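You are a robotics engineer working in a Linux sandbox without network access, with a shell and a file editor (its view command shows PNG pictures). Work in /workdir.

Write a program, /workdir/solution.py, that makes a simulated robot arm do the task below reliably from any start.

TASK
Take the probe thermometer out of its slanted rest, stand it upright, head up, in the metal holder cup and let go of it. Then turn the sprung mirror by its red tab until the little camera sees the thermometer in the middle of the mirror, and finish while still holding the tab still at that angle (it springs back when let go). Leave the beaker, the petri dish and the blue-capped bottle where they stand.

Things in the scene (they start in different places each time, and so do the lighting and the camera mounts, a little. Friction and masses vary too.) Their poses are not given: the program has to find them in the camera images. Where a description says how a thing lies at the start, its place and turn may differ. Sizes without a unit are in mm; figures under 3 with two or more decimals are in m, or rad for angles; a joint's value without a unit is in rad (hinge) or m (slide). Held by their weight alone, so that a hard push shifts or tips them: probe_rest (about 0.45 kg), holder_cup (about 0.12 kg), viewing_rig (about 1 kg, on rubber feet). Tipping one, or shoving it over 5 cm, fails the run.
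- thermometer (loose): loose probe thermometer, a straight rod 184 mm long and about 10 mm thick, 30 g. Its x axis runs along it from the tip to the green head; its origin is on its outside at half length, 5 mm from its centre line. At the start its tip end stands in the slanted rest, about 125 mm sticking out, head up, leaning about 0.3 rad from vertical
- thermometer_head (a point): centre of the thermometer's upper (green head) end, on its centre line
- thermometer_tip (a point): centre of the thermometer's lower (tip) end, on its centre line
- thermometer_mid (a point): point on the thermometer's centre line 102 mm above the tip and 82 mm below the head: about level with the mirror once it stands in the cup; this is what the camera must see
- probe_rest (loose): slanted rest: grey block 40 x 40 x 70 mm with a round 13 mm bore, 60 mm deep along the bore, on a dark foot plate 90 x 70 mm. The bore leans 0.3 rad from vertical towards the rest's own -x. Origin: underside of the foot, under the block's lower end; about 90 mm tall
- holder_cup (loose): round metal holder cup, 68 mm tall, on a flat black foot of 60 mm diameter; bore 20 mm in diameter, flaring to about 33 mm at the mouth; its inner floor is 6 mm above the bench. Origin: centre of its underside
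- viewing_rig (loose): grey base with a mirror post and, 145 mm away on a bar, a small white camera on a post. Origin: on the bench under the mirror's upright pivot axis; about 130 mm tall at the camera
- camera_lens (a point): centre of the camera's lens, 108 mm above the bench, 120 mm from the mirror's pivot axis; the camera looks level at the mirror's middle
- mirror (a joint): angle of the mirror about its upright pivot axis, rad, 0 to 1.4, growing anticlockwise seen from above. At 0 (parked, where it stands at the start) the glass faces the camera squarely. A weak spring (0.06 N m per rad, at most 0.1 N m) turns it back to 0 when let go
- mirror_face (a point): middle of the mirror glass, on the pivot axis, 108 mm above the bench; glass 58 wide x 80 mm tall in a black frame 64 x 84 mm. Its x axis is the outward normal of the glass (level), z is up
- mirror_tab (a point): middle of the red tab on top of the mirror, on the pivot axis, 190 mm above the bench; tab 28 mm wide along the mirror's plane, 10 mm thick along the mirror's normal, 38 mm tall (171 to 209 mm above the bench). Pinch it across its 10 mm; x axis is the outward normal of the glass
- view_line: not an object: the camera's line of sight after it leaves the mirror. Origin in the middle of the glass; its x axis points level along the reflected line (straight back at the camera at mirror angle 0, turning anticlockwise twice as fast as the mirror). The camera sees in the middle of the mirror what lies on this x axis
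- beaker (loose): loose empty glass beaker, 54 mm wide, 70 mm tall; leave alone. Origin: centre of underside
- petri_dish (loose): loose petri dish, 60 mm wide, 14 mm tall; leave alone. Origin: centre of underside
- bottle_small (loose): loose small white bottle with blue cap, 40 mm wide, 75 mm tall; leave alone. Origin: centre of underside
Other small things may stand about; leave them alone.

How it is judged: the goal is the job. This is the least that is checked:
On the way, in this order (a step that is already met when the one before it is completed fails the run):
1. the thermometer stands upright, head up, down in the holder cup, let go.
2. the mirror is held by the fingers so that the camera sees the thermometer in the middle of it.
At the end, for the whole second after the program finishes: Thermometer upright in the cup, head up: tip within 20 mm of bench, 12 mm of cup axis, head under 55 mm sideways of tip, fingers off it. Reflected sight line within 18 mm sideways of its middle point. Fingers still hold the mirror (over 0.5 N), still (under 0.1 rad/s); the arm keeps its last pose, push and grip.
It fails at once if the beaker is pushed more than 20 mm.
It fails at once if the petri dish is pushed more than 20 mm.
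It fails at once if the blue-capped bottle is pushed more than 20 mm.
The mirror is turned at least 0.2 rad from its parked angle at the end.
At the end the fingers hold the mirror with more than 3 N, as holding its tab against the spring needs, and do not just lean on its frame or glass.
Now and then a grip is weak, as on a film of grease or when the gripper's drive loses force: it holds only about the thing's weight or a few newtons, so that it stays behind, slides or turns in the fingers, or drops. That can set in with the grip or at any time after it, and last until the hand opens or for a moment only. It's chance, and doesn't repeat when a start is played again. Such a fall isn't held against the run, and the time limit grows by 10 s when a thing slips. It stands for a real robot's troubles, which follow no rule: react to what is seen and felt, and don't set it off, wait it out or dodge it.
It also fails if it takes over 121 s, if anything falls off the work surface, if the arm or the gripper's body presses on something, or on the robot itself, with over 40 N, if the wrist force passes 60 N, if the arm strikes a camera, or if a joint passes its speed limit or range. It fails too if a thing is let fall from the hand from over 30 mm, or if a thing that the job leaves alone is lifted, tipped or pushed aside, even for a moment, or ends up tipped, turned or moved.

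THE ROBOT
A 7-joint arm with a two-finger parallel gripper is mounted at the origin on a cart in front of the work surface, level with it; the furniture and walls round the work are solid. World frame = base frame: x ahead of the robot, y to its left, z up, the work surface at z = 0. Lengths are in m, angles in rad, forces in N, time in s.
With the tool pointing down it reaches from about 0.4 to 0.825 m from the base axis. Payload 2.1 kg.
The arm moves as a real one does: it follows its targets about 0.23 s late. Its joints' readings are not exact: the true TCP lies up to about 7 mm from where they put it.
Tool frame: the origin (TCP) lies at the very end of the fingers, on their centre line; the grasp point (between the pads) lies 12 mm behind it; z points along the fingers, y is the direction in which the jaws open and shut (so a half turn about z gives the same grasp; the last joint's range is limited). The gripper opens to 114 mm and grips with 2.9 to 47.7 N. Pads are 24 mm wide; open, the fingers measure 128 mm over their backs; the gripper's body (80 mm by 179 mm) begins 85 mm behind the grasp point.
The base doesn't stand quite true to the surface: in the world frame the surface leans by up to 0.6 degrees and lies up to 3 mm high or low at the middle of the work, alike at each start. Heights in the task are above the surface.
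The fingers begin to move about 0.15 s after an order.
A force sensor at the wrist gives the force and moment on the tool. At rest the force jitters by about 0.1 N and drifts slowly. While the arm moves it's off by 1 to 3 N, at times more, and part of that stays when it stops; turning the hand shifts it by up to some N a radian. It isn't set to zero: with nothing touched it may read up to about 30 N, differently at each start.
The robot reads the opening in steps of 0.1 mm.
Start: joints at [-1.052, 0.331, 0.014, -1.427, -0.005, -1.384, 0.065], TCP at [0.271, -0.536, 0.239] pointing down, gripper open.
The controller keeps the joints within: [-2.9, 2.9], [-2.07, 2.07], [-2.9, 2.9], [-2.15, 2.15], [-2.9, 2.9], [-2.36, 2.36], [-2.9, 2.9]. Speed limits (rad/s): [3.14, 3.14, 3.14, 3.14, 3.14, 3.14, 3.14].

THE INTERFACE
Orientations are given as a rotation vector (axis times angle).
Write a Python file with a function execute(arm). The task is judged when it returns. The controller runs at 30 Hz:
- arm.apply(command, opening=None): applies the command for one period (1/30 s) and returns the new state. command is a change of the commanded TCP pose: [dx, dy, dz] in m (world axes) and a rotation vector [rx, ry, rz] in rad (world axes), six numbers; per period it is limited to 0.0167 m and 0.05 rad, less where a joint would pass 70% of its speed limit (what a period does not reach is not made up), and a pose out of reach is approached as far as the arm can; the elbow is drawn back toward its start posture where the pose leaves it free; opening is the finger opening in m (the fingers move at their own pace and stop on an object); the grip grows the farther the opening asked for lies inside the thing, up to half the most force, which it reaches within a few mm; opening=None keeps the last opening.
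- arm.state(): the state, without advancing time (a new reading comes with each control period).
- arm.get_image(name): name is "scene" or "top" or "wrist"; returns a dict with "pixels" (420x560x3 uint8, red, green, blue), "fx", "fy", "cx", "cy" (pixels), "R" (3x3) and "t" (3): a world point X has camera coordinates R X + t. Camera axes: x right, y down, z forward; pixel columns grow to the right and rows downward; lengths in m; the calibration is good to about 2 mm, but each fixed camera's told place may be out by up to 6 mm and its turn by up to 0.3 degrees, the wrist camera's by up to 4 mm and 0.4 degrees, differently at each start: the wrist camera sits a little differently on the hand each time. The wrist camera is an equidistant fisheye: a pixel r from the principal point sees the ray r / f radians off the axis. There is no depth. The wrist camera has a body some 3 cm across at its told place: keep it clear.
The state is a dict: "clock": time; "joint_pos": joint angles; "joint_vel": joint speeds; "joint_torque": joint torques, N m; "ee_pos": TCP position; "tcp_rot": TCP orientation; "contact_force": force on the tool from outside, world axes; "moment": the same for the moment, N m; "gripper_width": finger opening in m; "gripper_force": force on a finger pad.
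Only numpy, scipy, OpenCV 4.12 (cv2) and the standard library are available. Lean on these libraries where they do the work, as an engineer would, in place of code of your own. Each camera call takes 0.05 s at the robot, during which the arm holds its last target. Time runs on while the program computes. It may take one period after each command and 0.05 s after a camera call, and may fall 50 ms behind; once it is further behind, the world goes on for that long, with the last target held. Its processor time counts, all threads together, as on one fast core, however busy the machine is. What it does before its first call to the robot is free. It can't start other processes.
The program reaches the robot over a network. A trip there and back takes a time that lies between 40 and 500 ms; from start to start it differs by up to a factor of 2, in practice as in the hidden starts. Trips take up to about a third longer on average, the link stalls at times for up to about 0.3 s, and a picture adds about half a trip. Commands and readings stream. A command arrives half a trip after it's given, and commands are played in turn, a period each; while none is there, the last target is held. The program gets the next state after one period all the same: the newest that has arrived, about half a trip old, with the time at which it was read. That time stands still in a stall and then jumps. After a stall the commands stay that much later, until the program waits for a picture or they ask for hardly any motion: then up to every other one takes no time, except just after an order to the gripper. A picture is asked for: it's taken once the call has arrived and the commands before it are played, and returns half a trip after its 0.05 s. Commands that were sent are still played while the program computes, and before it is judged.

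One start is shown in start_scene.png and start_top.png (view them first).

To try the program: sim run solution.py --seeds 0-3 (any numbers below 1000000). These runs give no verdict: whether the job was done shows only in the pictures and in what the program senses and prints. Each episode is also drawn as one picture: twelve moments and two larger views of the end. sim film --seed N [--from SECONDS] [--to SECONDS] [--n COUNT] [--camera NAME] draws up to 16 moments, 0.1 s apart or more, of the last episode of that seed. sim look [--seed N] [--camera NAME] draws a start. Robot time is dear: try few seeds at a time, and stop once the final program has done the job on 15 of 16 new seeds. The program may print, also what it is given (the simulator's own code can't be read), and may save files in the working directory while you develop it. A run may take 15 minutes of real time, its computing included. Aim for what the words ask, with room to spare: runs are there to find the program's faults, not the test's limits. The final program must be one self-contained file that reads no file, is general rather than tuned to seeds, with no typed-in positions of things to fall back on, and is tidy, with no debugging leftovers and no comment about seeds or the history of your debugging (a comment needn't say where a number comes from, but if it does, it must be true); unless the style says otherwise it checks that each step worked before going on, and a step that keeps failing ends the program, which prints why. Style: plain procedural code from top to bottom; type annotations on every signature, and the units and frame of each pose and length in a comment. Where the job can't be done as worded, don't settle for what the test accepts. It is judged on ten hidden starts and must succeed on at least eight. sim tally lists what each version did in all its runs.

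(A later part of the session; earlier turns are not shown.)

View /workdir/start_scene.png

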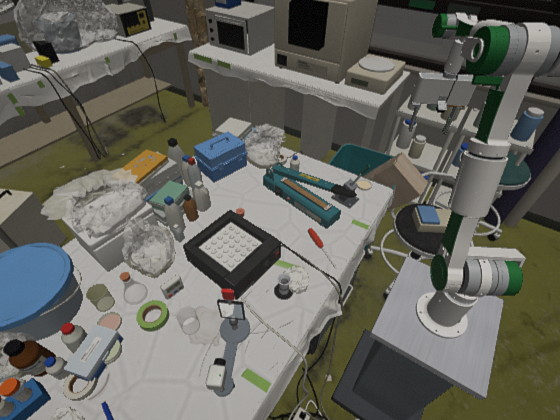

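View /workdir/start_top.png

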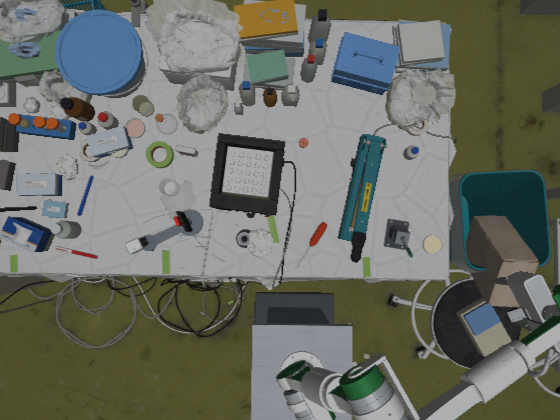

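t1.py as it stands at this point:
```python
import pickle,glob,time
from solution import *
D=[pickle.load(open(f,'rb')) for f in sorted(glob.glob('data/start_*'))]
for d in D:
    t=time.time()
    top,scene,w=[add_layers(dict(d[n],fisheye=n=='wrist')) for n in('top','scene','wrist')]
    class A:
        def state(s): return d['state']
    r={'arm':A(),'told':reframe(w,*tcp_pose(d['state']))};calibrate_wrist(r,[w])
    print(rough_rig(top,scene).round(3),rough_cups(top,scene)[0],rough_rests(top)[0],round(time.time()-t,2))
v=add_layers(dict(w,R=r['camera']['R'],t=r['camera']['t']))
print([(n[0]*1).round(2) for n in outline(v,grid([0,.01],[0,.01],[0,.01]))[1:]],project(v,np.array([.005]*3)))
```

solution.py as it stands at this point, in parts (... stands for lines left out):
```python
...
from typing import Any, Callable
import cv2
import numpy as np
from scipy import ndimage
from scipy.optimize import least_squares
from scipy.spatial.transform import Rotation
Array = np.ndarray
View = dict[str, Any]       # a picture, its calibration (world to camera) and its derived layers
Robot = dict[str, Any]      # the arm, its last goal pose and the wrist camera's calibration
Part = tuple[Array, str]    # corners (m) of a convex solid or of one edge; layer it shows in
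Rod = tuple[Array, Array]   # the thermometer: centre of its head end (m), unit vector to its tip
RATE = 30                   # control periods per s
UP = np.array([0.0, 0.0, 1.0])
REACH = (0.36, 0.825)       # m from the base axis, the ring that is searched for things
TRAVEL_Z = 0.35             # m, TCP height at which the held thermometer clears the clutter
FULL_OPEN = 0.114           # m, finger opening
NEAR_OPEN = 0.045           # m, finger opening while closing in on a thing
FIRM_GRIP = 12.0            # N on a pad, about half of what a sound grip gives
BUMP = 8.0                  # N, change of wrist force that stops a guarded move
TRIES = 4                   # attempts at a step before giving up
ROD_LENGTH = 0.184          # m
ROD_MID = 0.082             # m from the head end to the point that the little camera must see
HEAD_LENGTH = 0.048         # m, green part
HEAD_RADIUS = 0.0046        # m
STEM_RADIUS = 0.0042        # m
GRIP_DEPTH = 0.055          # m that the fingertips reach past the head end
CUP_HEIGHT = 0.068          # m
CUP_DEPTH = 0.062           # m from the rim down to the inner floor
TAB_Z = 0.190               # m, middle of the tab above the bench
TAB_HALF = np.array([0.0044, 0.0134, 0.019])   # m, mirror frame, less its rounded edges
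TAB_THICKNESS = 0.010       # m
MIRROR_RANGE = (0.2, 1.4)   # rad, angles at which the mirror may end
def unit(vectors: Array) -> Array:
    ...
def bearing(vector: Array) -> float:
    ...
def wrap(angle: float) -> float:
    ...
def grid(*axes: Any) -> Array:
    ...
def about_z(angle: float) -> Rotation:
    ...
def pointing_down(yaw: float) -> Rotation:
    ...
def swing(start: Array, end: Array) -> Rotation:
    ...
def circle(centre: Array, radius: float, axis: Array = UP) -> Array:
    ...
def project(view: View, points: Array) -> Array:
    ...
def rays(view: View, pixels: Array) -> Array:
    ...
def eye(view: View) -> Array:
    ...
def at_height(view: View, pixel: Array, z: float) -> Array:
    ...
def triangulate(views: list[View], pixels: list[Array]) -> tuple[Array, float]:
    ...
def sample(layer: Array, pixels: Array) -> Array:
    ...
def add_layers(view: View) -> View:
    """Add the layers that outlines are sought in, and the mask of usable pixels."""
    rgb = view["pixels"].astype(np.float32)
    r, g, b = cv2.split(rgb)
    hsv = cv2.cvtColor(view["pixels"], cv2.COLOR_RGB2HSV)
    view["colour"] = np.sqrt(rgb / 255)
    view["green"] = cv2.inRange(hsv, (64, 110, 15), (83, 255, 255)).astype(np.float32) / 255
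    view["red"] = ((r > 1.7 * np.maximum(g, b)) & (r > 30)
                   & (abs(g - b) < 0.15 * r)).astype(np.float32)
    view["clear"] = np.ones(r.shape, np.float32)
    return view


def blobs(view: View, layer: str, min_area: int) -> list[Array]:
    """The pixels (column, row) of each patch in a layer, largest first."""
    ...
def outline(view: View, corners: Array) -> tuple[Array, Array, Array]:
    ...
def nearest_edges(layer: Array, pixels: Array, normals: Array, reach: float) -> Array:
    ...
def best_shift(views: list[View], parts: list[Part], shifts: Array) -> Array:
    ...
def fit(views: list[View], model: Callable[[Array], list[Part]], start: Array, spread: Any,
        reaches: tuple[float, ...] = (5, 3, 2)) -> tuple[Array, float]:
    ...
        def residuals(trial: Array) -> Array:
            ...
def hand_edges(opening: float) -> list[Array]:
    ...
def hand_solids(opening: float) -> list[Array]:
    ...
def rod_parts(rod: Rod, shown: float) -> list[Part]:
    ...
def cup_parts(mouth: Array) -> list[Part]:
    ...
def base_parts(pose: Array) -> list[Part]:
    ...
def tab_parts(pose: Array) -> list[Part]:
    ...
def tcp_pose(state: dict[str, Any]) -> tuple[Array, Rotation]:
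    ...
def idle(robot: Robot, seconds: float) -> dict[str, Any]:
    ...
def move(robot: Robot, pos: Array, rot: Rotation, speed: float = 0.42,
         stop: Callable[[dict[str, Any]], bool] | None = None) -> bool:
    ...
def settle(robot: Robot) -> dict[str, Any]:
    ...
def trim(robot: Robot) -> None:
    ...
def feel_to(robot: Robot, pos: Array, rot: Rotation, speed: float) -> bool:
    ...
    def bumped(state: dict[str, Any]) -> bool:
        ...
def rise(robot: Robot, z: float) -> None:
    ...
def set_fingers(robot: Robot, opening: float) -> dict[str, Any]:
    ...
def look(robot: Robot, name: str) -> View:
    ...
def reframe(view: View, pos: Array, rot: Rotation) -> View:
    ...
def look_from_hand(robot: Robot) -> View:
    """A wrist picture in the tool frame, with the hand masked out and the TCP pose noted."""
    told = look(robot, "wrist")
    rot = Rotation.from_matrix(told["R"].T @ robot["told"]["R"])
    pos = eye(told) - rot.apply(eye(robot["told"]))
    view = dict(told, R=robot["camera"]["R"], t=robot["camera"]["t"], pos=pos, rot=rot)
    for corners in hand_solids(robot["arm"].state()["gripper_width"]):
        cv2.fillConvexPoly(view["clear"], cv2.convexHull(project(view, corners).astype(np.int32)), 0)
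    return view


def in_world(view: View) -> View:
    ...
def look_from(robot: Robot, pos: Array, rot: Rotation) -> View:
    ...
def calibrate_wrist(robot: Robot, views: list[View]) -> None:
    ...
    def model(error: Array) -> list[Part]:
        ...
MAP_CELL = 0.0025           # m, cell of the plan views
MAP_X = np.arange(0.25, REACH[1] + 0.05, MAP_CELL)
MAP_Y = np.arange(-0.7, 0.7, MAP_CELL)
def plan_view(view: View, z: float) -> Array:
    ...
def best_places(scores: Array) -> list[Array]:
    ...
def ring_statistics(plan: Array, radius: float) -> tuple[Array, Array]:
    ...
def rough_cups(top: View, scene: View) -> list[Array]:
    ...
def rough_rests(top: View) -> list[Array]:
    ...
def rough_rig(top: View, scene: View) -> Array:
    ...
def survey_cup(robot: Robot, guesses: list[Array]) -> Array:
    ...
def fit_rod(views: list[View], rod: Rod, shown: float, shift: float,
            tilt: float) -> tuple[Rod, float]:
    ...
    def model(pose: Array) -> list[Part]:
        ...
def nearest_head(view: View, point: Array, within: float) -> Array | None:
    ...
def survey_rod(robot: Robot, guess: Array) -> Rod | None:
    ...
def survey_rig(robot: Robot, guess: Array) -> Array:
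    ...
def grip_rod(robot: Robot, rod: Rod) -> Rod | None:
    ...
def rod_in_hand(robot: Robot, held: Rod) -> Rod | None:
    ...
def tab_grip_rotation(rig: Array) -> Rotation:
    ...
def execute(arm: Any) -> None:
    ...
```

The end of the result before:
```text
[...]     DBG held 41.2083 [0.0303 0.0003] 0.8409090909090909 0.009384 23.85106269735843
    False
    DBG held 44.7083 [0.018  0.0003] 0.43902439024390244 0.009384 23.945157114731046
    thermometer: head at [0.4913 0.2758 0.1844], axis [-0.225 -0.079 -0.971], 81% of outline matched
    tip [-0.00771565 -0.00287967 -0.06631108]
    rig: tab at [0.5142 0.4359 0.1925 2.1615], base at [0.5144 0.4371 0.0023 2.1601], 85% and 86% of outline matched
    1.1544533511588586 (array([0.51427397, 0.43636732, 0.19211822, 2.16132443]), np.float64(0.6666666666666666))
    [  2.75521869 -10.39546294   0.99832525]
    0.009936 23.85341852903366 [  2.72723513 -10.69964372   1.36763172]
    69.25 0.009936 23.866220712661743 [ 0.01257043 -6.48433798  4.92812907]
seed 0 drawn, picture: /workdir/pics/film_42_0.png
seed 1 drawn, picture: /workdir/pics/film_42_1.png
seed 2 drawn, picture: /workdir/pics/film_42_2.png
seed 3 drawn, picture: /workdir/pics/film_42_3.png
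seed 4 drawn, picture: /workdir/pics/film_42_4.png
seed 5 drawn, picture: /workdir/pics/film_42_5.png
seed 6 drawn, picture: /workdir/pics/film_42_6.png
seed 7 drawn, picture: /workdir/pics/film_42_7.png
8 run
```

```bash
cd /workdir; python3 - <<'E'
import pickle,numpy as np,cv2
o=[]
for sd,ii in((1,(5,)),(4,(5,6,7)),(7,(9,10,11,12,14))):
    L,IM=pickle.load(open('data/s%d.pkl'%sd,'rb'))
    o+=[IM[i]['pixels'][...,::-1] for i in ii]
cv2.imwrite('pics/a.png',np.vstack([np.hstack(o[i:i+3]) for i in (0,3,6)]))
for c,s,o in L[::2]:
    if 27.9<s['clock']<32.5 or 42.5<s['clock']<44.6: print(round(s['clock'],2),(s['ee_pos']*1000).round(1),s['contact_force'].round(1),s['moment'].round(2),round(s['gripper_width'],4),round(s['gripper_force'],1))
E
```

View /workdir/pics/a.png

```text
27.93 [ 431.4 -285.6  141.1] [  2.8 -10.6   1.2] [-0.06  0.07 -0.19] 0.0428 0.0
27.98 [ 431.3 -285.6  141.1] [  3.1 -10.6   1.3] [-0.06  0.08 -0.19] 0.0377 0.0
28.04 [ 431.3 -285.5  141. ] [  3.  -10.6   1. ] [-0.07  0.07 -0.18] 0.0293 0.0
28.14 [ 431.3 -285.5  141. ] [  2.9 -10.7   1.3] [-0.06  0.08 -0.19] 0.016 0.0
28.2 [ 431.3 -285.5  141. ] [  2.8 -10.8   1. ] [-0.07  0.08 -0.19] 0.0095 23.9
28.27 [ 431.3 -285.5  141. ] [  3.  -10.8   1.5] [-0.06  0.07 -0.19] 0.0095 23.9
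28.32 [ 431.3 -285.5  141. ] [  3.  -10.7   1.1] [-0.06  0.07 -0.18] 0.0095 23.8
28.39 [ 431.3 -285.5  141. ] [  3.  -10.5   1.4] [-0.06  0.05 -0.19] 0.0097 17.9
28.98 [ 431.1 -285.5  140.8] [  3.  -10.5   1.3] [-0.07  0.05 -0.18] 0.0101 2.1
29.05 [ 431.2 -285.5  140.8] [  2.8 -10.4   1.6] [-0.07  0.05 -0.18] 0.0101 2.1
29.1 [ 431.2 -285.5  140.8] [  3.  -10.4   1.4] [-0.07  0.05 -0.18] 0.0101 2.1
29.18 [ 431.1 -285.5  140.8] [  3.1 -10.5   1.4] [-0.07  0.05 -0.19] 0.0101 2.1
29.24 [ 431.2 -285.5  140.8] [  3.  -10.4   1.4] [-0.07  0.05 -0.18] 0.0101 2.1
29.3 [ 431.1 -285.5  140.8] [  3.  -10.3   1.3] [-0.07  0.05 -0.18] 0.0101 2.1
29.37 [ 431.2 -285.5  140.8] [  3.1 -10.5   1.1] [-0.07  0.05 -0.18] 0.0101 2.1
29.45 [ 430.9 -285.2  140.7] [  3.3 -10.1   1.4] [-0.07  0.04 -0.18] 0.0101 2.1
29.49 [ 430.5 -285.   140.6] [  3.5 -10.1   1.1] [-0.06  0.04 -0.17] 0.0101 2.1
29.56 [ 430.  -284.6  141.6] [  3.1 -10.4   1. ] [-0.05  0.08 -0.18] 0.0101 2.1
29.65 [ 429.5 -284.   144.3] [  2.2 -10.7   0.9] [-0.06  0.09 -0.19] 0.0101 2.1
29.72 [ 429.1 -283.6  146.9] [  2.8 -10.3   0.7] [-0.05  0.09 -0.18] 0.0101 2.1
29.77 [ 428.5 -283.2  149.4] [  2.9 -10.3   1. ] [-0.06  0.08 -0.19] 0.0101 2.1
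29.82 [ 428.  -282.8  151.6] [  2.9 -10.2   0.7] [-0.06  0.08 -0.18] 0.0101 2.1
29.86 [ 427.7 -282.6  153.1] [  2.6 -10.2   0.5] [-0.06  0.09 -0.19] 0.0101 2.1
29.93 [ 426.9 -282.   156. ] [  2.9 -10.4   0.9] [-0.05  0.08 -0.18] 0.0101 2.1
30.05 [ 425.6 -281.2  160.4] [ 3.2 -9.8  1.2] [-0.04  0.08 -0.17] 0.0099 2.1
30.12 [ 425.2 -280.9  162. ] [  2.9 -10.    1. ] [-0.04  0.08 -0.17] 0.0099 2.1
30.16 [ 424.9 -280.7  162.7] [  2.5 -10.4   1.4] [-0.04  0.08 -0.17] 0.0099 2.1
30.2 [ 424.7 -280.6  163.2] [  2.5 -10.    1.3] [-0.04  0.06 -0.17] 0.0099 2.1
30.3 [ 424.4 -280.5  163.9] [  2.7 -10.4   1.4] [-0.04  0.07 -0.17] 0.0099 2.1
30.37 [ 424.3 -280.4  164.1] [  2.7 -10.2   0.8] [-0.03  0.07 -0.17] 0.0099 2.1
30.4 [ 424.3 -280.4  164.2] [  2.7 -10.3   0.9] [-0.03  0.07 -0.17] 0.0099 2.1
30.47 [ 424.2 -280.4  164.3] [  2.8 -10.    1.1] [-0.04  0.06 -0.18] 0.0099 2.1
31.13 [ 424.5 -280.   164.5] [  2.8 -10.1   1. ] [-0.04  0.09 -0.18] 0.0099 2.1
31.21 [ 424.5 -280.   164.5] [  2.6 -10.2   0.9] [-0.04  0.09 -0.18] 0.0099 2.1
31.26 [ 424.5 -280.   164.5] [ 2.7 -9.9  0.9] [-0.04  0.1  -0.18] 0.0099 2.1
31.32 [ 424.5 -280.   164.5] [  2.7 -10.1   0.9] [-0.05  0.09 -0.18] 0.0099 2.1
31.4 [ 424.5 -279.9  164.5] [  2.6 -10.2   1.1] [-0.05  0.09 -0.18] 0.0099 2.1
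31.47 [ 424.5 -280.   164.5] [  2.7 -10.1   0.9] [-0.06  0.1  -0.18] 0.0099 2.1
31.56 [ 424.4 -279.9  164.9] [  2.8 -10.2   0.9] [-0.05  0.09 -0.17] 0.0099 2.1
31.62 [ 424.2 -279.7  165.6] [  2.7 -10.6   1.3] [-0.06  0.08 -0.18] 0.0099 2.1
31.69 [ 424.  -279.5  166.4] [  2.7 -10.1   1.1] [-0.06  0.08 -0.19] 0.0099 2.1
31.74 [ 423.7 -279.2  167.3] [  2.5 -10.1   0.8] [-0.05  0.09 -0.18] 0.0099 2.1
31.81 [ 423.1 -278.7  169.2] [  2.7 -10.2   0.7] [-0.06  0.09 -0.18] 0.0099 2.1
31.88 [ 422.1 -278.   172.1] [  3.1 -10.    0.1] [-0.05  0.09 -0.18] 0.0094 23.9
31.93 [ 421.4 -277.4  174.6] [  3.1 -10.6   0.6] [-0.06  0.09 -0.19] 0.0094 23.9
32.0 [ 420.2 -276.5  178.5] [  2.6 -10.2   0.3] [-0.04  0.09 -0.18] 0.0094 23.9
32.09 [ 418.1 -275.6  184.4] [ 2.9 -9.9  0.9] [-0.03  0.1  -0.17] 0.0094 23.9
32.16 [ 416.3 -275.3  188.9] [  2.7 -10.    0. ] [-0.03  0.06 -0.17] 0.0094 23.9
32.23 [ 414.4 -275.1  193.4] [  2.9 -10.3   0.7] [-0.01  0.   -0.15] 0.0094 23.9
32.26 [ 413.9 -274.6  195.6] [  2.8 -10.4   0.3] [-0.02  0.04 -0.16] 0.0094 23.9
32.28 [ 413.5 -274.   197.2] [ 2.8 -9.9  0.2] [-0.01  0.05 -0.17] 0.0094 23.9
32.35 [ 412.9 -272.1  200.9] [  2.4 -10.4   0.9] [-0.03  0.11 -0.19] 0.0094 23.9
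32.45 [ 412.  -270.4  205.5] [ 3.  -9.9  0.7] [-0.03  0.12 -0.17] 0.0094 23.9
42.6 [459.2 265.2 219.7] [  2.7 -10.5   0.8] [-0.21 -0.07 -0.08] 0.0094 23.9
42.67 [459.1 265.1 218.7] [  2.8 -10.2   0.5] [-0.21 -0.06 -0.09] 0.0094 23.9
42.73 [458.8 265.  217.1] [  2.2 -10.    1.1] [-0.2  -0.06 -0.08] 0.0094 23.9
42.79 [458.6 264.8 215.4] [  2.3 -10.    0.8] [-0.22 -0.08 -0.08] 0.0094 23.9
42.86 [458.4 264.7 213.4] [  2.2 -10.6   0.7] [-0.21 -0.07 -0.07] 0.0094 23.9
42.94 [458.2 264.6 210.6] [  2.2 -10.6   0.5] [-0.21 -0.06 -0.08] 0.0094 23.9
43.02 [458.1 264.5 207.5] [  2.2 -10.3   1.1] [-0.2  -0.06 -0.07] 0.0094 23.9
43.09 [458.  264.4 204.9] [  2.5 -10.3   1.2] [-0.2  -0.07 -0.08] 0.0094 23.9
43.16 [458.  264.4 202.2] [  2.8 -10.5   1.1] [-0.2  -0.07 -0.08] 0.0094 23.9
43.23 [458.  264.4 199.3] [ 2.7 -9.8  0.3] [-0.2  -0.06 -0.09] 0.0094 23.9
43.29 [458.  264.4 196.4] [  2.4 -10.8   0.4] [-0.22 -0.06 -0.08] 0.0094 23.9
43.33 [457.9 264.4 194.4] [  2.1 -10.7   0.7] [-0.2  -0.06 -0.07] 0.0094 23.9
43.36 [457.9 264.4 193.2] [  2.2 -10.1   0.7] [-0.21 -0.07 -0.07] 0.0094 23.9
43.36 [457.9 264.4 193.2] [  2.2 -10.1   0.7] [-0.21 -0.07 -0.07] 0.0094 23.9
43.36 [457.9 264.4 193.2] [  2.2 -10.1   0.7] [-0.21 -0.07 -0.07] 0.0094 23.9
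43.57 [457.9 264.4 183.2] [  2.7 -10.6   0.1] [-0.21 -0.07 -0.08] 0.0094 23.9
43.63 [457.9 264.4 180. ] [  2.5 -10.7  -0.3] [-0.21 -0.07 -0.07] 0.0094 23.9
43.74 [457.9 264.4 174.7] [ 2.9 -9.9  0.9] [-0.21 -0.07 -0.08] 0.0094 23.9
43.82 [457.9 264.3 171.1] [  2.8 -10.4   1.1] [-0.21 -0.06 -0.07] 0.0094 23.9
43.89 [457.9 264.4 167.7] [  2.6 -10.9   0.9] [-0.21 -0.06 -0.08] 0.0094 23.9
43.96 [457.9 264.3 164.8] [  2.3 -10.2   3.9] [-0.19 -0.03 -0.08] 0.0094 23.9
43.98 [458.1 264.3 164.5] [  2.3 -10.    6.8] [-0.19 -0.03 -0.08] 0.0094 23.9
```

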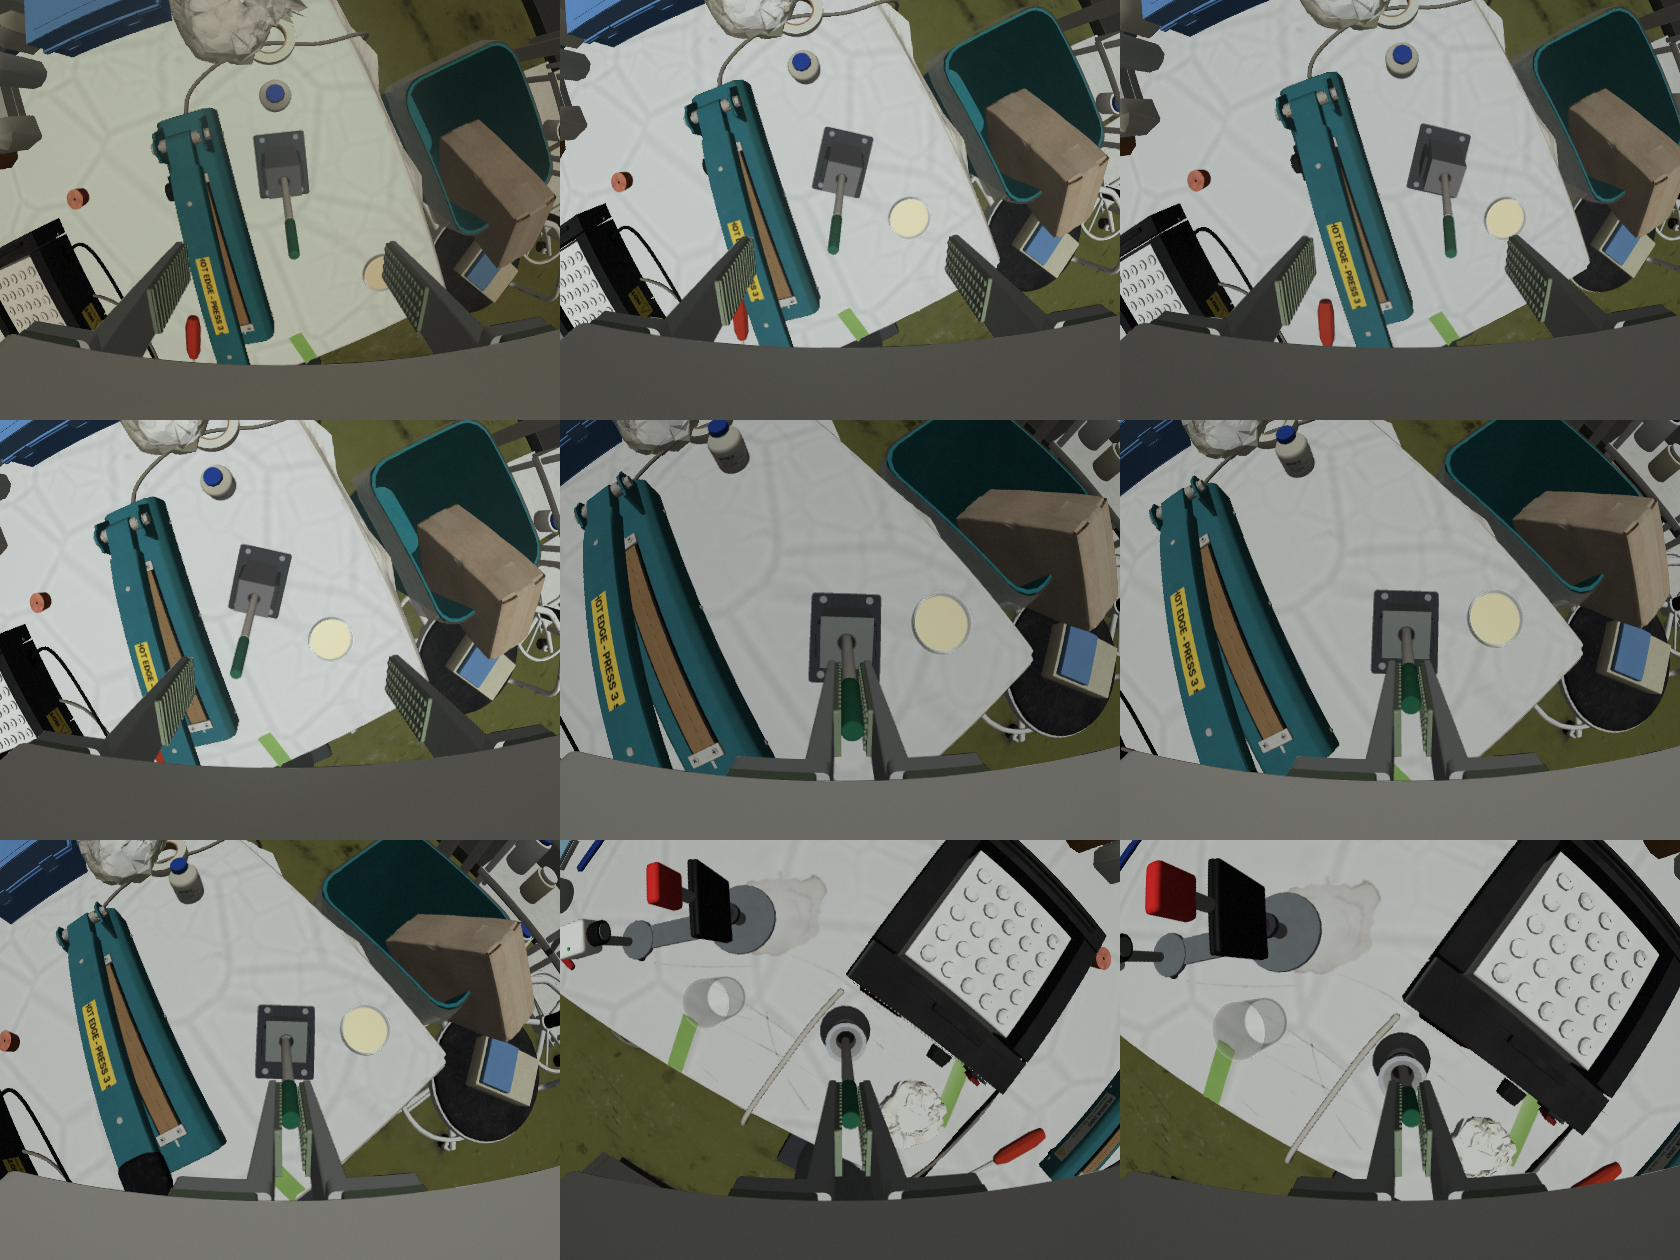

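```bash
cd /workdir; cat > t2.py <<'E'
import pickle,numpy as np,cv2
from solution import *
def green(px):
    rgb=px.astype('f4');lum=rgb.mean(2)
    neutral=(lum>np.percentile(lum,70))&(np.ptp(rgb,axis=2)<0.25*lum)
    w=np.median(rgb[neutral][::7],axis=0);return rgb/w,w
o=[]
for sd in (0,1,2,3,4,5,6,7,25):
    L,IM=pickle.load(open('data/s%d.pkl'%sd,'rb'))
    for i in (5,10,15):
        if i>=len(IM):continue
        px=IM[i]['pixels'];b,w=green(px);hsv=cv2.cvtColor(b,cv2.COLOR_RGB2HSV);h0=cv2.cvtColor(px.astype('f4')/255,cv2.COLOR_RGB2HSV)
        m=(hsv[...,0]>115)&(hsv[...,0]<168)&(hsv[...,1]>.25)
        mm=cv2.erode(m.astype('u1'),np.ones((3,3)))>0;mm[:,:230]=0;mm[:,340:]=0;mm[:180]=0
        teal=(hsv[...,0]>168)&(hsv[...,0]<200)&(hsv[...,1]>.3)
        print(sd,i,w,mm.sum(),np.percentile(hsv[mm],[3,50,97],axis=0).T.round(2).tolist(),np.percentile(h0[mm][:,0],[3,97]).round(),'teal',np.percentile(hsv[teal][:,0],[1,50]).round())
        if i<15:o.append(np.where(m[...,None],[255,0,255],px[...,::-1]).astype('u1'))
cv2.imwrite('pics/a.png',np.vstack([np.hstack(o[i:i+3]) for i in (0,3,6,9)]))
E
python3 t2.py
```

View /workdir/pics/a.png

```text
0 5 [174. 175. 167.] 270 [[151.32, 154.42, 158.17], [0.55, 0.62, 0.66], [0.21, 0.25, 0.45]] [148. 155.] teal [182. 187.]
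0 10 [151. 152. 145.] 1012 [[150.31, 154.5, 158.92], [0.56, 0.63, 0.72], [0.19, 0.24, 0.45]] [147. 155.] teal [181. 188.]
0 15 [185. 187. 178.] 249 [[152.3, 154.58, 157.12], [0.56, 0.61, 0.64], [0.24, 0.29, 0.45]] [149. 154.] teal [182. 189.]
1 5 [176. 180. 163.] 265 [[146.77, 151.01, 154.31], [0.34, 0.38, 0.48], [0.33, 0.37, 0.48]] [136. 144.] teal [176. 188.]
2 5 [189. 194. 190.] 281 [[147.8, 150.94, 154.87], [0.55, 0.61, 0.68], [0.16, 0.22, 0.47]] [147. 154.] teal [178. 184.]
2 10 [174. 179. 174.] 946 [[147.08, 152.18, 157.54], [0.53, 0.62, 0.73], [0.13, 0.2, 0.46]] [146. 156.] teal [178. 185.]
2 15 [178. 183. 178.] 117 [[148.99, 151.36, 154.73], [0.57, 0.61, 0.66], [0.23, 0.31, 0.46]] [148. 153.] teal [181. 186.]
3 5 [217. 217. 205.] 277 [[151.13, 153.45, 156.12], [0.56, 0.6, 0.64], [0.23, 0.26, 0.46]] [147. 152.] teal [181. 187.]
3 10 [188. 187. 176.] 977 [[150.71, 153.61, 157.01], [0.56, 0.62, 0.66], [0.21, 0.25, 0.45]] [146. 152.] teal [180. 187.]
Traceback (most recent call last):
  File "/workdir/t2.py", line 16, in <module>
    print(sd,i,w,mm.sum(),np.percentile(hsv[mm],[3,50,97],axis=0).T.round(2).tolist(),np.percentile(h0[mm][:,0],[3,97]).round(),'teal',np.percentile(hsv[teal][:,0],[1,50]).round())
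                          ~~~~~~~~~~~~~^^^^^^^^^^^^^^^^^^^^^^^^^^
IndexError: index -1 is out of bounds for axis 0 with size 0
```

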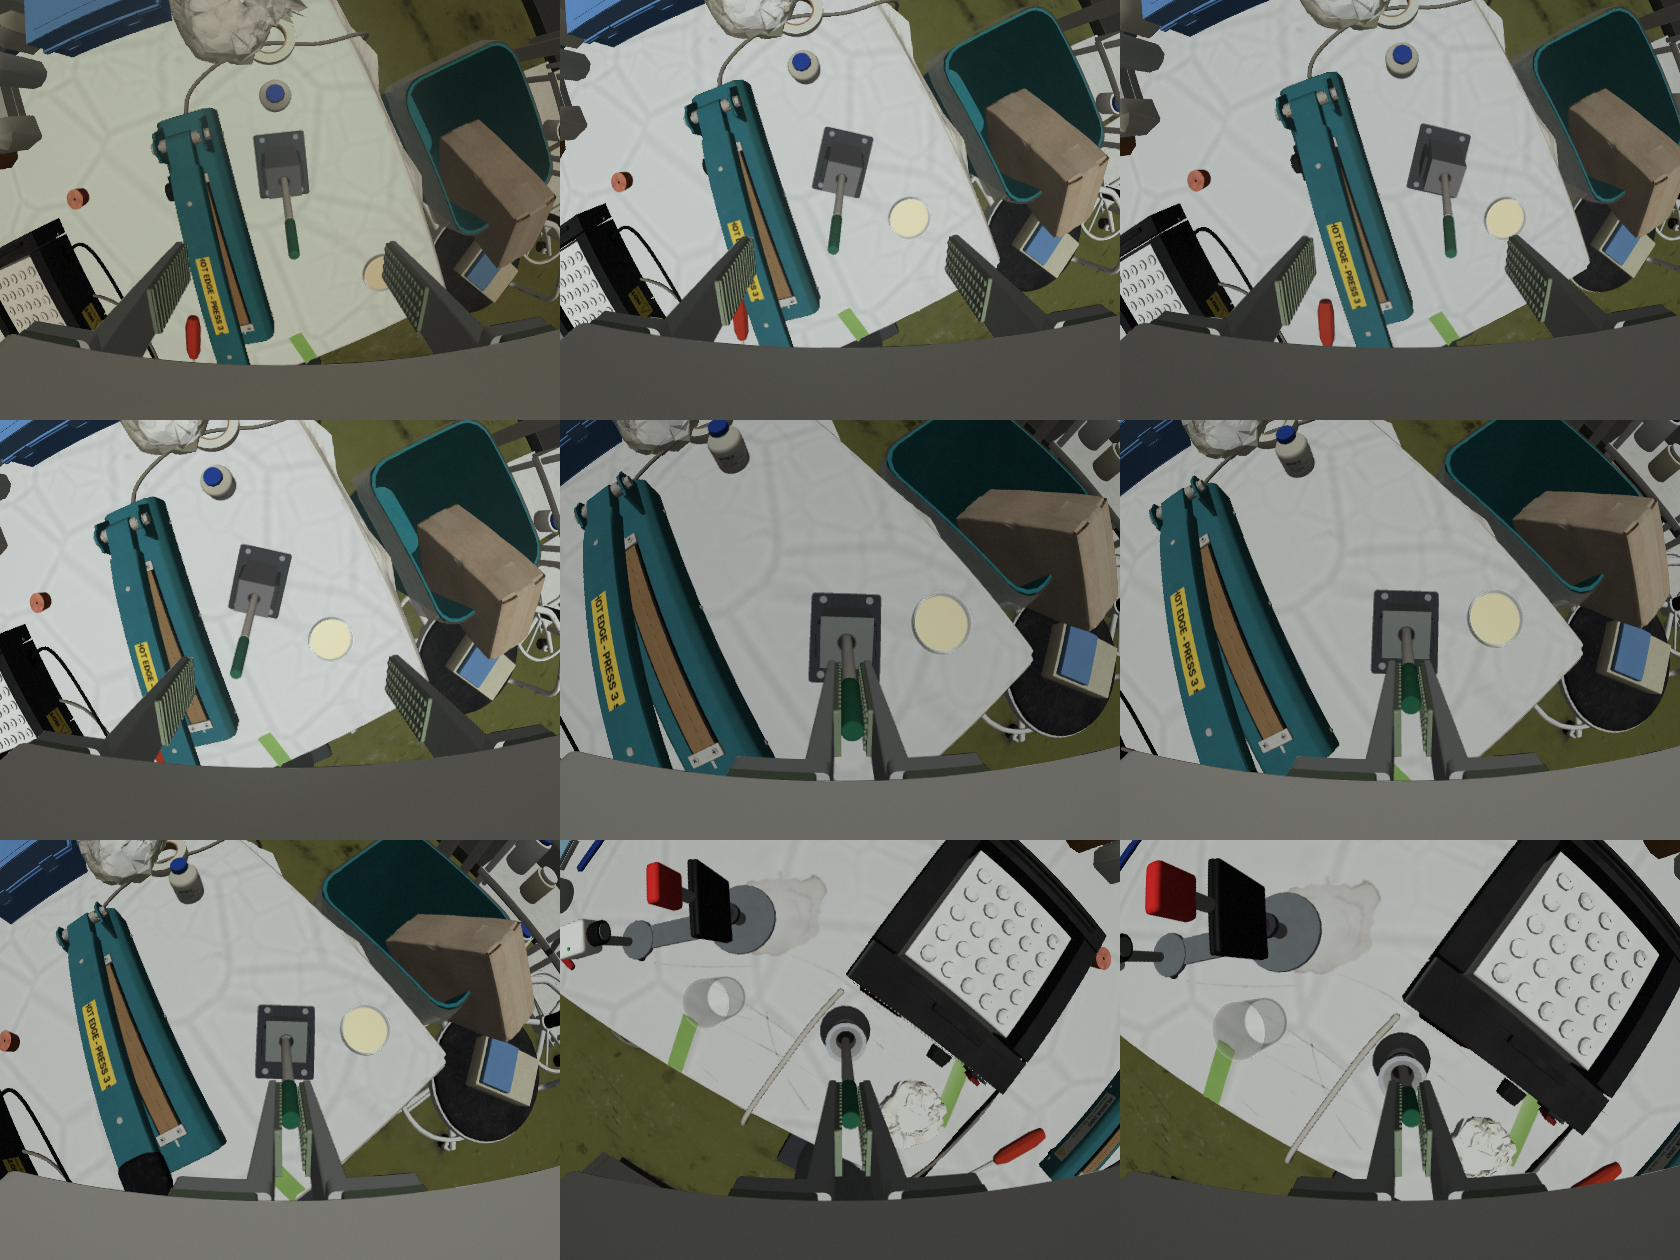

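```bash
cd /workdir; python3 - <<'E'
s=open('solution.py').read()
a=s.index('    rgb = view["pixels"].astype(np.float32)\n    r, g, b');b=s.index('    return view',a)
s=s[:a]+'''    rgb = view["pixels"].astype(np.float32)
    some = rgb[::5, ::5].reshape(-1, 3)
    grey = some[np.ptp(some, axis=1) <= 0.25 * some.mean(axis=1)]
    white = np.median(grey[grey.mean(axis=1) >= np.percentile(grey.mean(axis=1), 70)], axis=0)
    black = np.percentile((some / white).min(axis=1), 1)
    balanced = np.maximum(rgb / white - 0.8 * black, 0.005).astype(np.float32)
    hue, saturation, value = cv2.split(cv2.cvtColor(balanced, cv2.COLOR_RGB2HSV))
    tinted = saturation * value > 0.04
    view["colour"] = np.sqrt(rgb / 255)
    view["green"] = (tinted & (saturation > 0.25) & (abs(hue - 151) < 15)).astype(np.float32)
    view["red"] = (tinted & (saturation > 0.42) & (abs(hue - 180) > 168)).astype(np.float32)
    view["clear"] = np.ones(hue.shape, np.float32)
'''+s[b:]
open('solution.py','w').write(s)
E
cat > t2.py <<'E'
import pickle,numpy as np,cv2,time,glob
from solution import *
o=[]
def sh(im):
    t=time.time();v=add_layers(dict(im));t=time.time()-t
    px=im['pixels'][...,::-1].copy();px[v['green']>0]=(255,0,255);px[v['red']>0]=(0,255,255);o.append(px);return t
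for sd,i in ((1,5),(4,5),(4,7),(0,10),(7,12),(7,14),(5,15),(6,21),(2,19)):
    L,IM=pickle.load(open('data/s%d.pkl'%sd,'rb'));print(sh(IM[i]))
D=[pickle.load(open(f,'rb')) for f in sorted(glob.glob('data/start_*'))]
sh(D[15]['top']);sh(D[15]['scene']);sh(D[20]['wrist'])
cv2.imwrite('pics/a.png',np.vstack([np.hstack(o[i:i+3]) for i in (0,3,6,9)]))
E
python3 t2.py; python3 t1.py | grep -v wrist | cut -c1-26 | paste -sd' '
```

View /workdir/pics/a.png

```text
0.025467634201049805
0.018126726150512695
0.015372037887573242
0.016160964965820312
0.010854959487915039
0.011424779891967773
0.012147188186645508
0.011904239654541016
0.010404348373413086
[0.519 0.427 0.19  2.234]  [0.585 0.397 0.19  2.059]  [0.502 0.409 0.19  2.025]  [0.532 0.418 0.19  2.234]  [0.477 0.39  0.19  2.478]  [0.489 0.427 0.19  2.059]  [0.535 0.411 0.19  2.199]  [0.516 0.433 0.19  2.129]  [0.607 0.369 0.19  2.129]  [0.556 0.423 0.19  2.304]  [0.498 0.424 0.19  2.025]  [0.578 0.371 0.19  2.129]  [0.506 0.423 0.19  2.234]  [0.525 0.409 0.19  2.409]  [0.575 0.386 0.19  1.99 ]  [0.537 0.398 0.19  2.443]  [0.558 0.394 0.19  2.409]  [0.564 0.379 0.19  2.339]  [0.57  0.396 0.19  2.339]  [0.481 0.419 0.19  2.234]  [0.554 0.369 0.19  2.164]  [0.536 0.41  0.19  2.339]  [0.495 0.37  0.19  2.059]  [0.556 0.422 0.19  2.199]  [0.498 0.431 0.19  2.199]  [0.537 0.406 0.19  2.059]  [0.52  0.465 0.19  2.164]  [0.477 0.403 0.19  2.094]  [0.516 0.465 0.19  2.443]  [0.496 0.368 0.19  2.129]  [0.548 0.391 0.19  2.304]  [0.508 0.385 0.19  2.478]  [array([314.63, 240.7 ]),
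```

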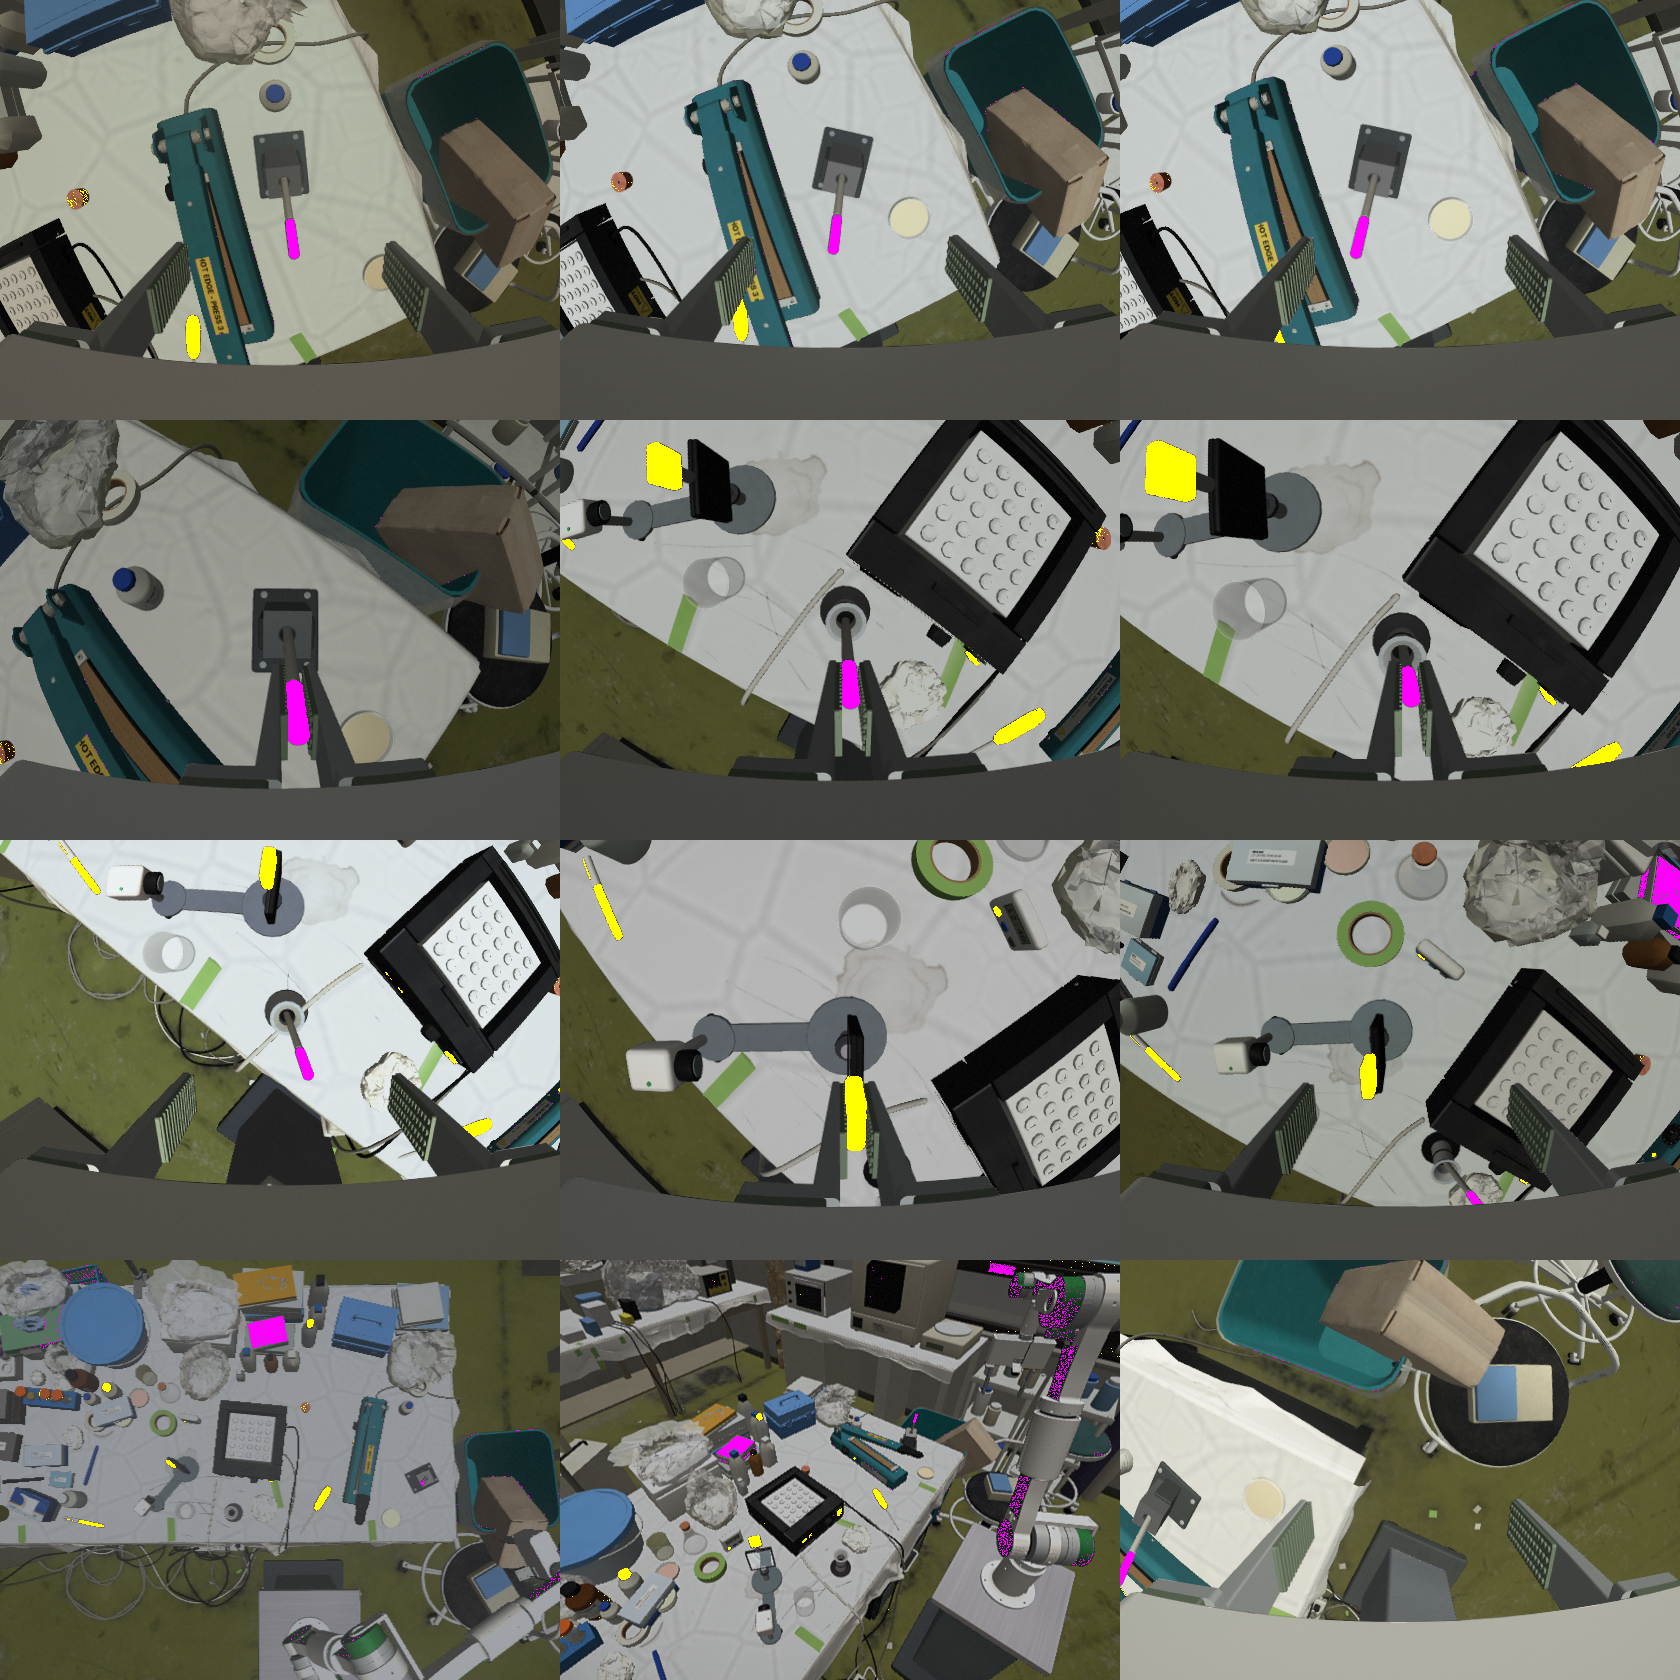

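```bash
cd /workdir; cat > fk.py <<'E'
import pickle,numpy as np
from scipy.spatial.transform import Rotation as R
from scipy.optimize import least_squares
import itertools
S=[s for f in('ex1','s0','s3') for c,s,*_ in pickle.load(open(f'data/{f}.pkl','rb'))[0][::25]]
Q=np.array([s['joint_pos'] for s in S]);P=np.array([s['ee_pos'] for s in S]);RR=R.from_rotvec([s['tcp_rot'] for s in S])
def fk(Q,sg,d):
    Q=np.atleast_2d(Q);r=R.identity(len(Q));p=np.zeros((len(Q),3))
    for j in range(7):
        r=r*R.from_rotvec(np.outer(Q[:,j]*sg[j],[0,0,1] if j%2==0 else [0,1,0]))
        if j%2==0:p=p+r.apply([0,0,d[j//2]])
    return p,r
if __name__=='__main__':
  best=[]
  for sg in itertools.product((1,-1),repeat=7):
    p,r=fk(Q,sg,[0]*4);e=r.inv()*RR;best.append(((e*e.mean().inv()).magnitude().std()+(e*e.mean().inv()).magnitude().mean(),sg,e.mean().as_rotvec()))
  best.sort(key=lambda b:b[0]);print(best[:3])
  for b in best[:2]:
    x=least_squares(lambda d:(fk(Q,b[1],d)[0]-P).ravel(),[.3]*4);print(x.x,abs(x.fun).max())
E
python3 fk.py
cat > t3.py <<'E'
import pickle,numpy as np
import solution as S
from solution import *
def load(sd):
    L,IM=pickle.load(open('data/s%d.pkl'%sd,'rb'))
    class A:
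        i=2
        def state(s): return IM[s.i]['state']
        def get_image(s,n): return IM[s.i]
    a=A();w=add_layers(dict(IM[2]));r={'arm':a,'told':reframe(w,*tcp_pose(a.state()))};calibrate_wrist(r,[w])
    def get(i): a.i=i;return look_from_hand(r)
    return get,r,IM
if __name__=='__main__':
  for sd,h,ax,tab,cup in((0,[0.4906,-0.3064,0.192],[0.208,-0.271,-0.94],[0.4935,0.4096,0.1916,2.021],[0.3771,0.2892,0.071]),(3,[0.4131,-0.3053,0.1914],[0.366,-0.072,-0.928],[0.5281,0.4252,0.192,2.2846],[0.4052,0.2563,0.0737]),(5,[0.5328,-0.2978,0.1913],[0.237,-0.271,-0.933],[0.4837,0.4285,0.1918,2.1404],[0.3863,0.3237,0.0725])):
    get,r,IM=load(sd)
    def m(p):
        S.HEAD_RADIUS,S.HEAD_LENGTH,S.STEM_RADIUS=p[6:];return rod_parts((p[:3],unit(p[3:6])),.115)
    print(fit([in_world(get(i)) for i in(5,6,7)],m,np.r_[h,ax,.0047,.048,.0042],[.003]*3+[.05]*3+[.002]*3))
    def m(p):
        S.TAB_HALF=p[4:];return tab_parts(p)
    print(fit([in_world(get(i)) for i in(18,19)],m,np.r_[tab,.0045,.0135,.019],[.003]*3+[.05]+[.002]*3))
    def m(p): return [(circle(p[:3], p[3]), "colour"), (circle(p[:3], p[4]), "colour"),(circle(p[:3] - p[6] * UP, p[5]), "colour")]
    print(fit([in_world(get(i)) for i in(3,4)],m,np.r_[cup,.0199,.0165,.01,.016],[.003]*3+[.002]*4,(1.5,1.5,1.5)))
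E
python3 -c "
import numpy as np;np.set_printoptions(precision=4,suppress=True,linewidth=150);exec(open('t3.py').read())"
```

```text
[(np.float64(5.812640586181695e-16), (1, 1, 1, -1, 1, -1, 1), array([ 1.90647277e-17, -0.00000000e+00,  3.14159265e+00])), (np.float64(0.26883320739865374), (1, 1, 1, -1, -1, -1, 1), array([ 0.04443006,  0.02072466, -3.13993932])), (np.float64(0.3837367747431483), (1, -1, 1, 1, -1, 1, 1), array([-0.14647308,  0.01268417,  3.13649852]))]
[0.19614512 0.47789301 0.45331123 0.32515701] 0.04633475244699986
[0.02435524 0.43021641 0.47439624 0.10052617] 0.12221463462269946
wrist camera: off by [-1.4  1.8 -0.4] mm, 94% of outline matched
(array([ 0.4902, -0.306 ,  0.1914,  0.2246, -0.2863, -0.9315,  0.0046,  0.0476,  0.0043]), np.float64(0.8605442176870748))
(array([0.4935, 0.4096, 0.1912, 2.0246, 0.0044, 0.0126, 0.0194]), np.float64(0.956140350877193))
(array([0.3769, 0.2889, 0.069 , 0.0204, 0.0168, 0.01  , 0.0094]), np.float64(0.9154929577464789))
wrist camera: off by [ 1.   0.4 -1. ] mm, 95% of outline matched
(array([ 0.4128, -0.3051,  0.1908,  0.3811, -0.0774, -0.9215,  0.0047,  0.0468,  0.0044]), np.float64(0.9105960264900662))
(array([0.5282, 0.4251, 0.1919, 2.2825, 0.0043, 0.0126, 0.0196]), np.float64(0.9649122807017544))
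(array([0.4049, 0.2561, 0.0703, 0.0208, 0.0169, 0.01  , 0.011 ]), np.float64(0.9930555555555556))
wrist camera: off by [3.1 1.1 1.9] mm, 95% of outline matched
(array([ 0.5327, -0.2978,  0.191 ,  0.2458, -0.2788, -0.9283,  0.0047,  0.0475,  0.0044]), np.float64(0.9047619047619048))
(array([0.4837, 0.4285, 0.1918, 2.1458, 0.0043, 0.0126, 0.0196]), np.float64(0.9732142857142857))
(array([0.3861, 0.3234, 0.0698, 0.0208, 0.0165, 0.01  , 0.0102]), np.float64(0.9858657243816255))
```

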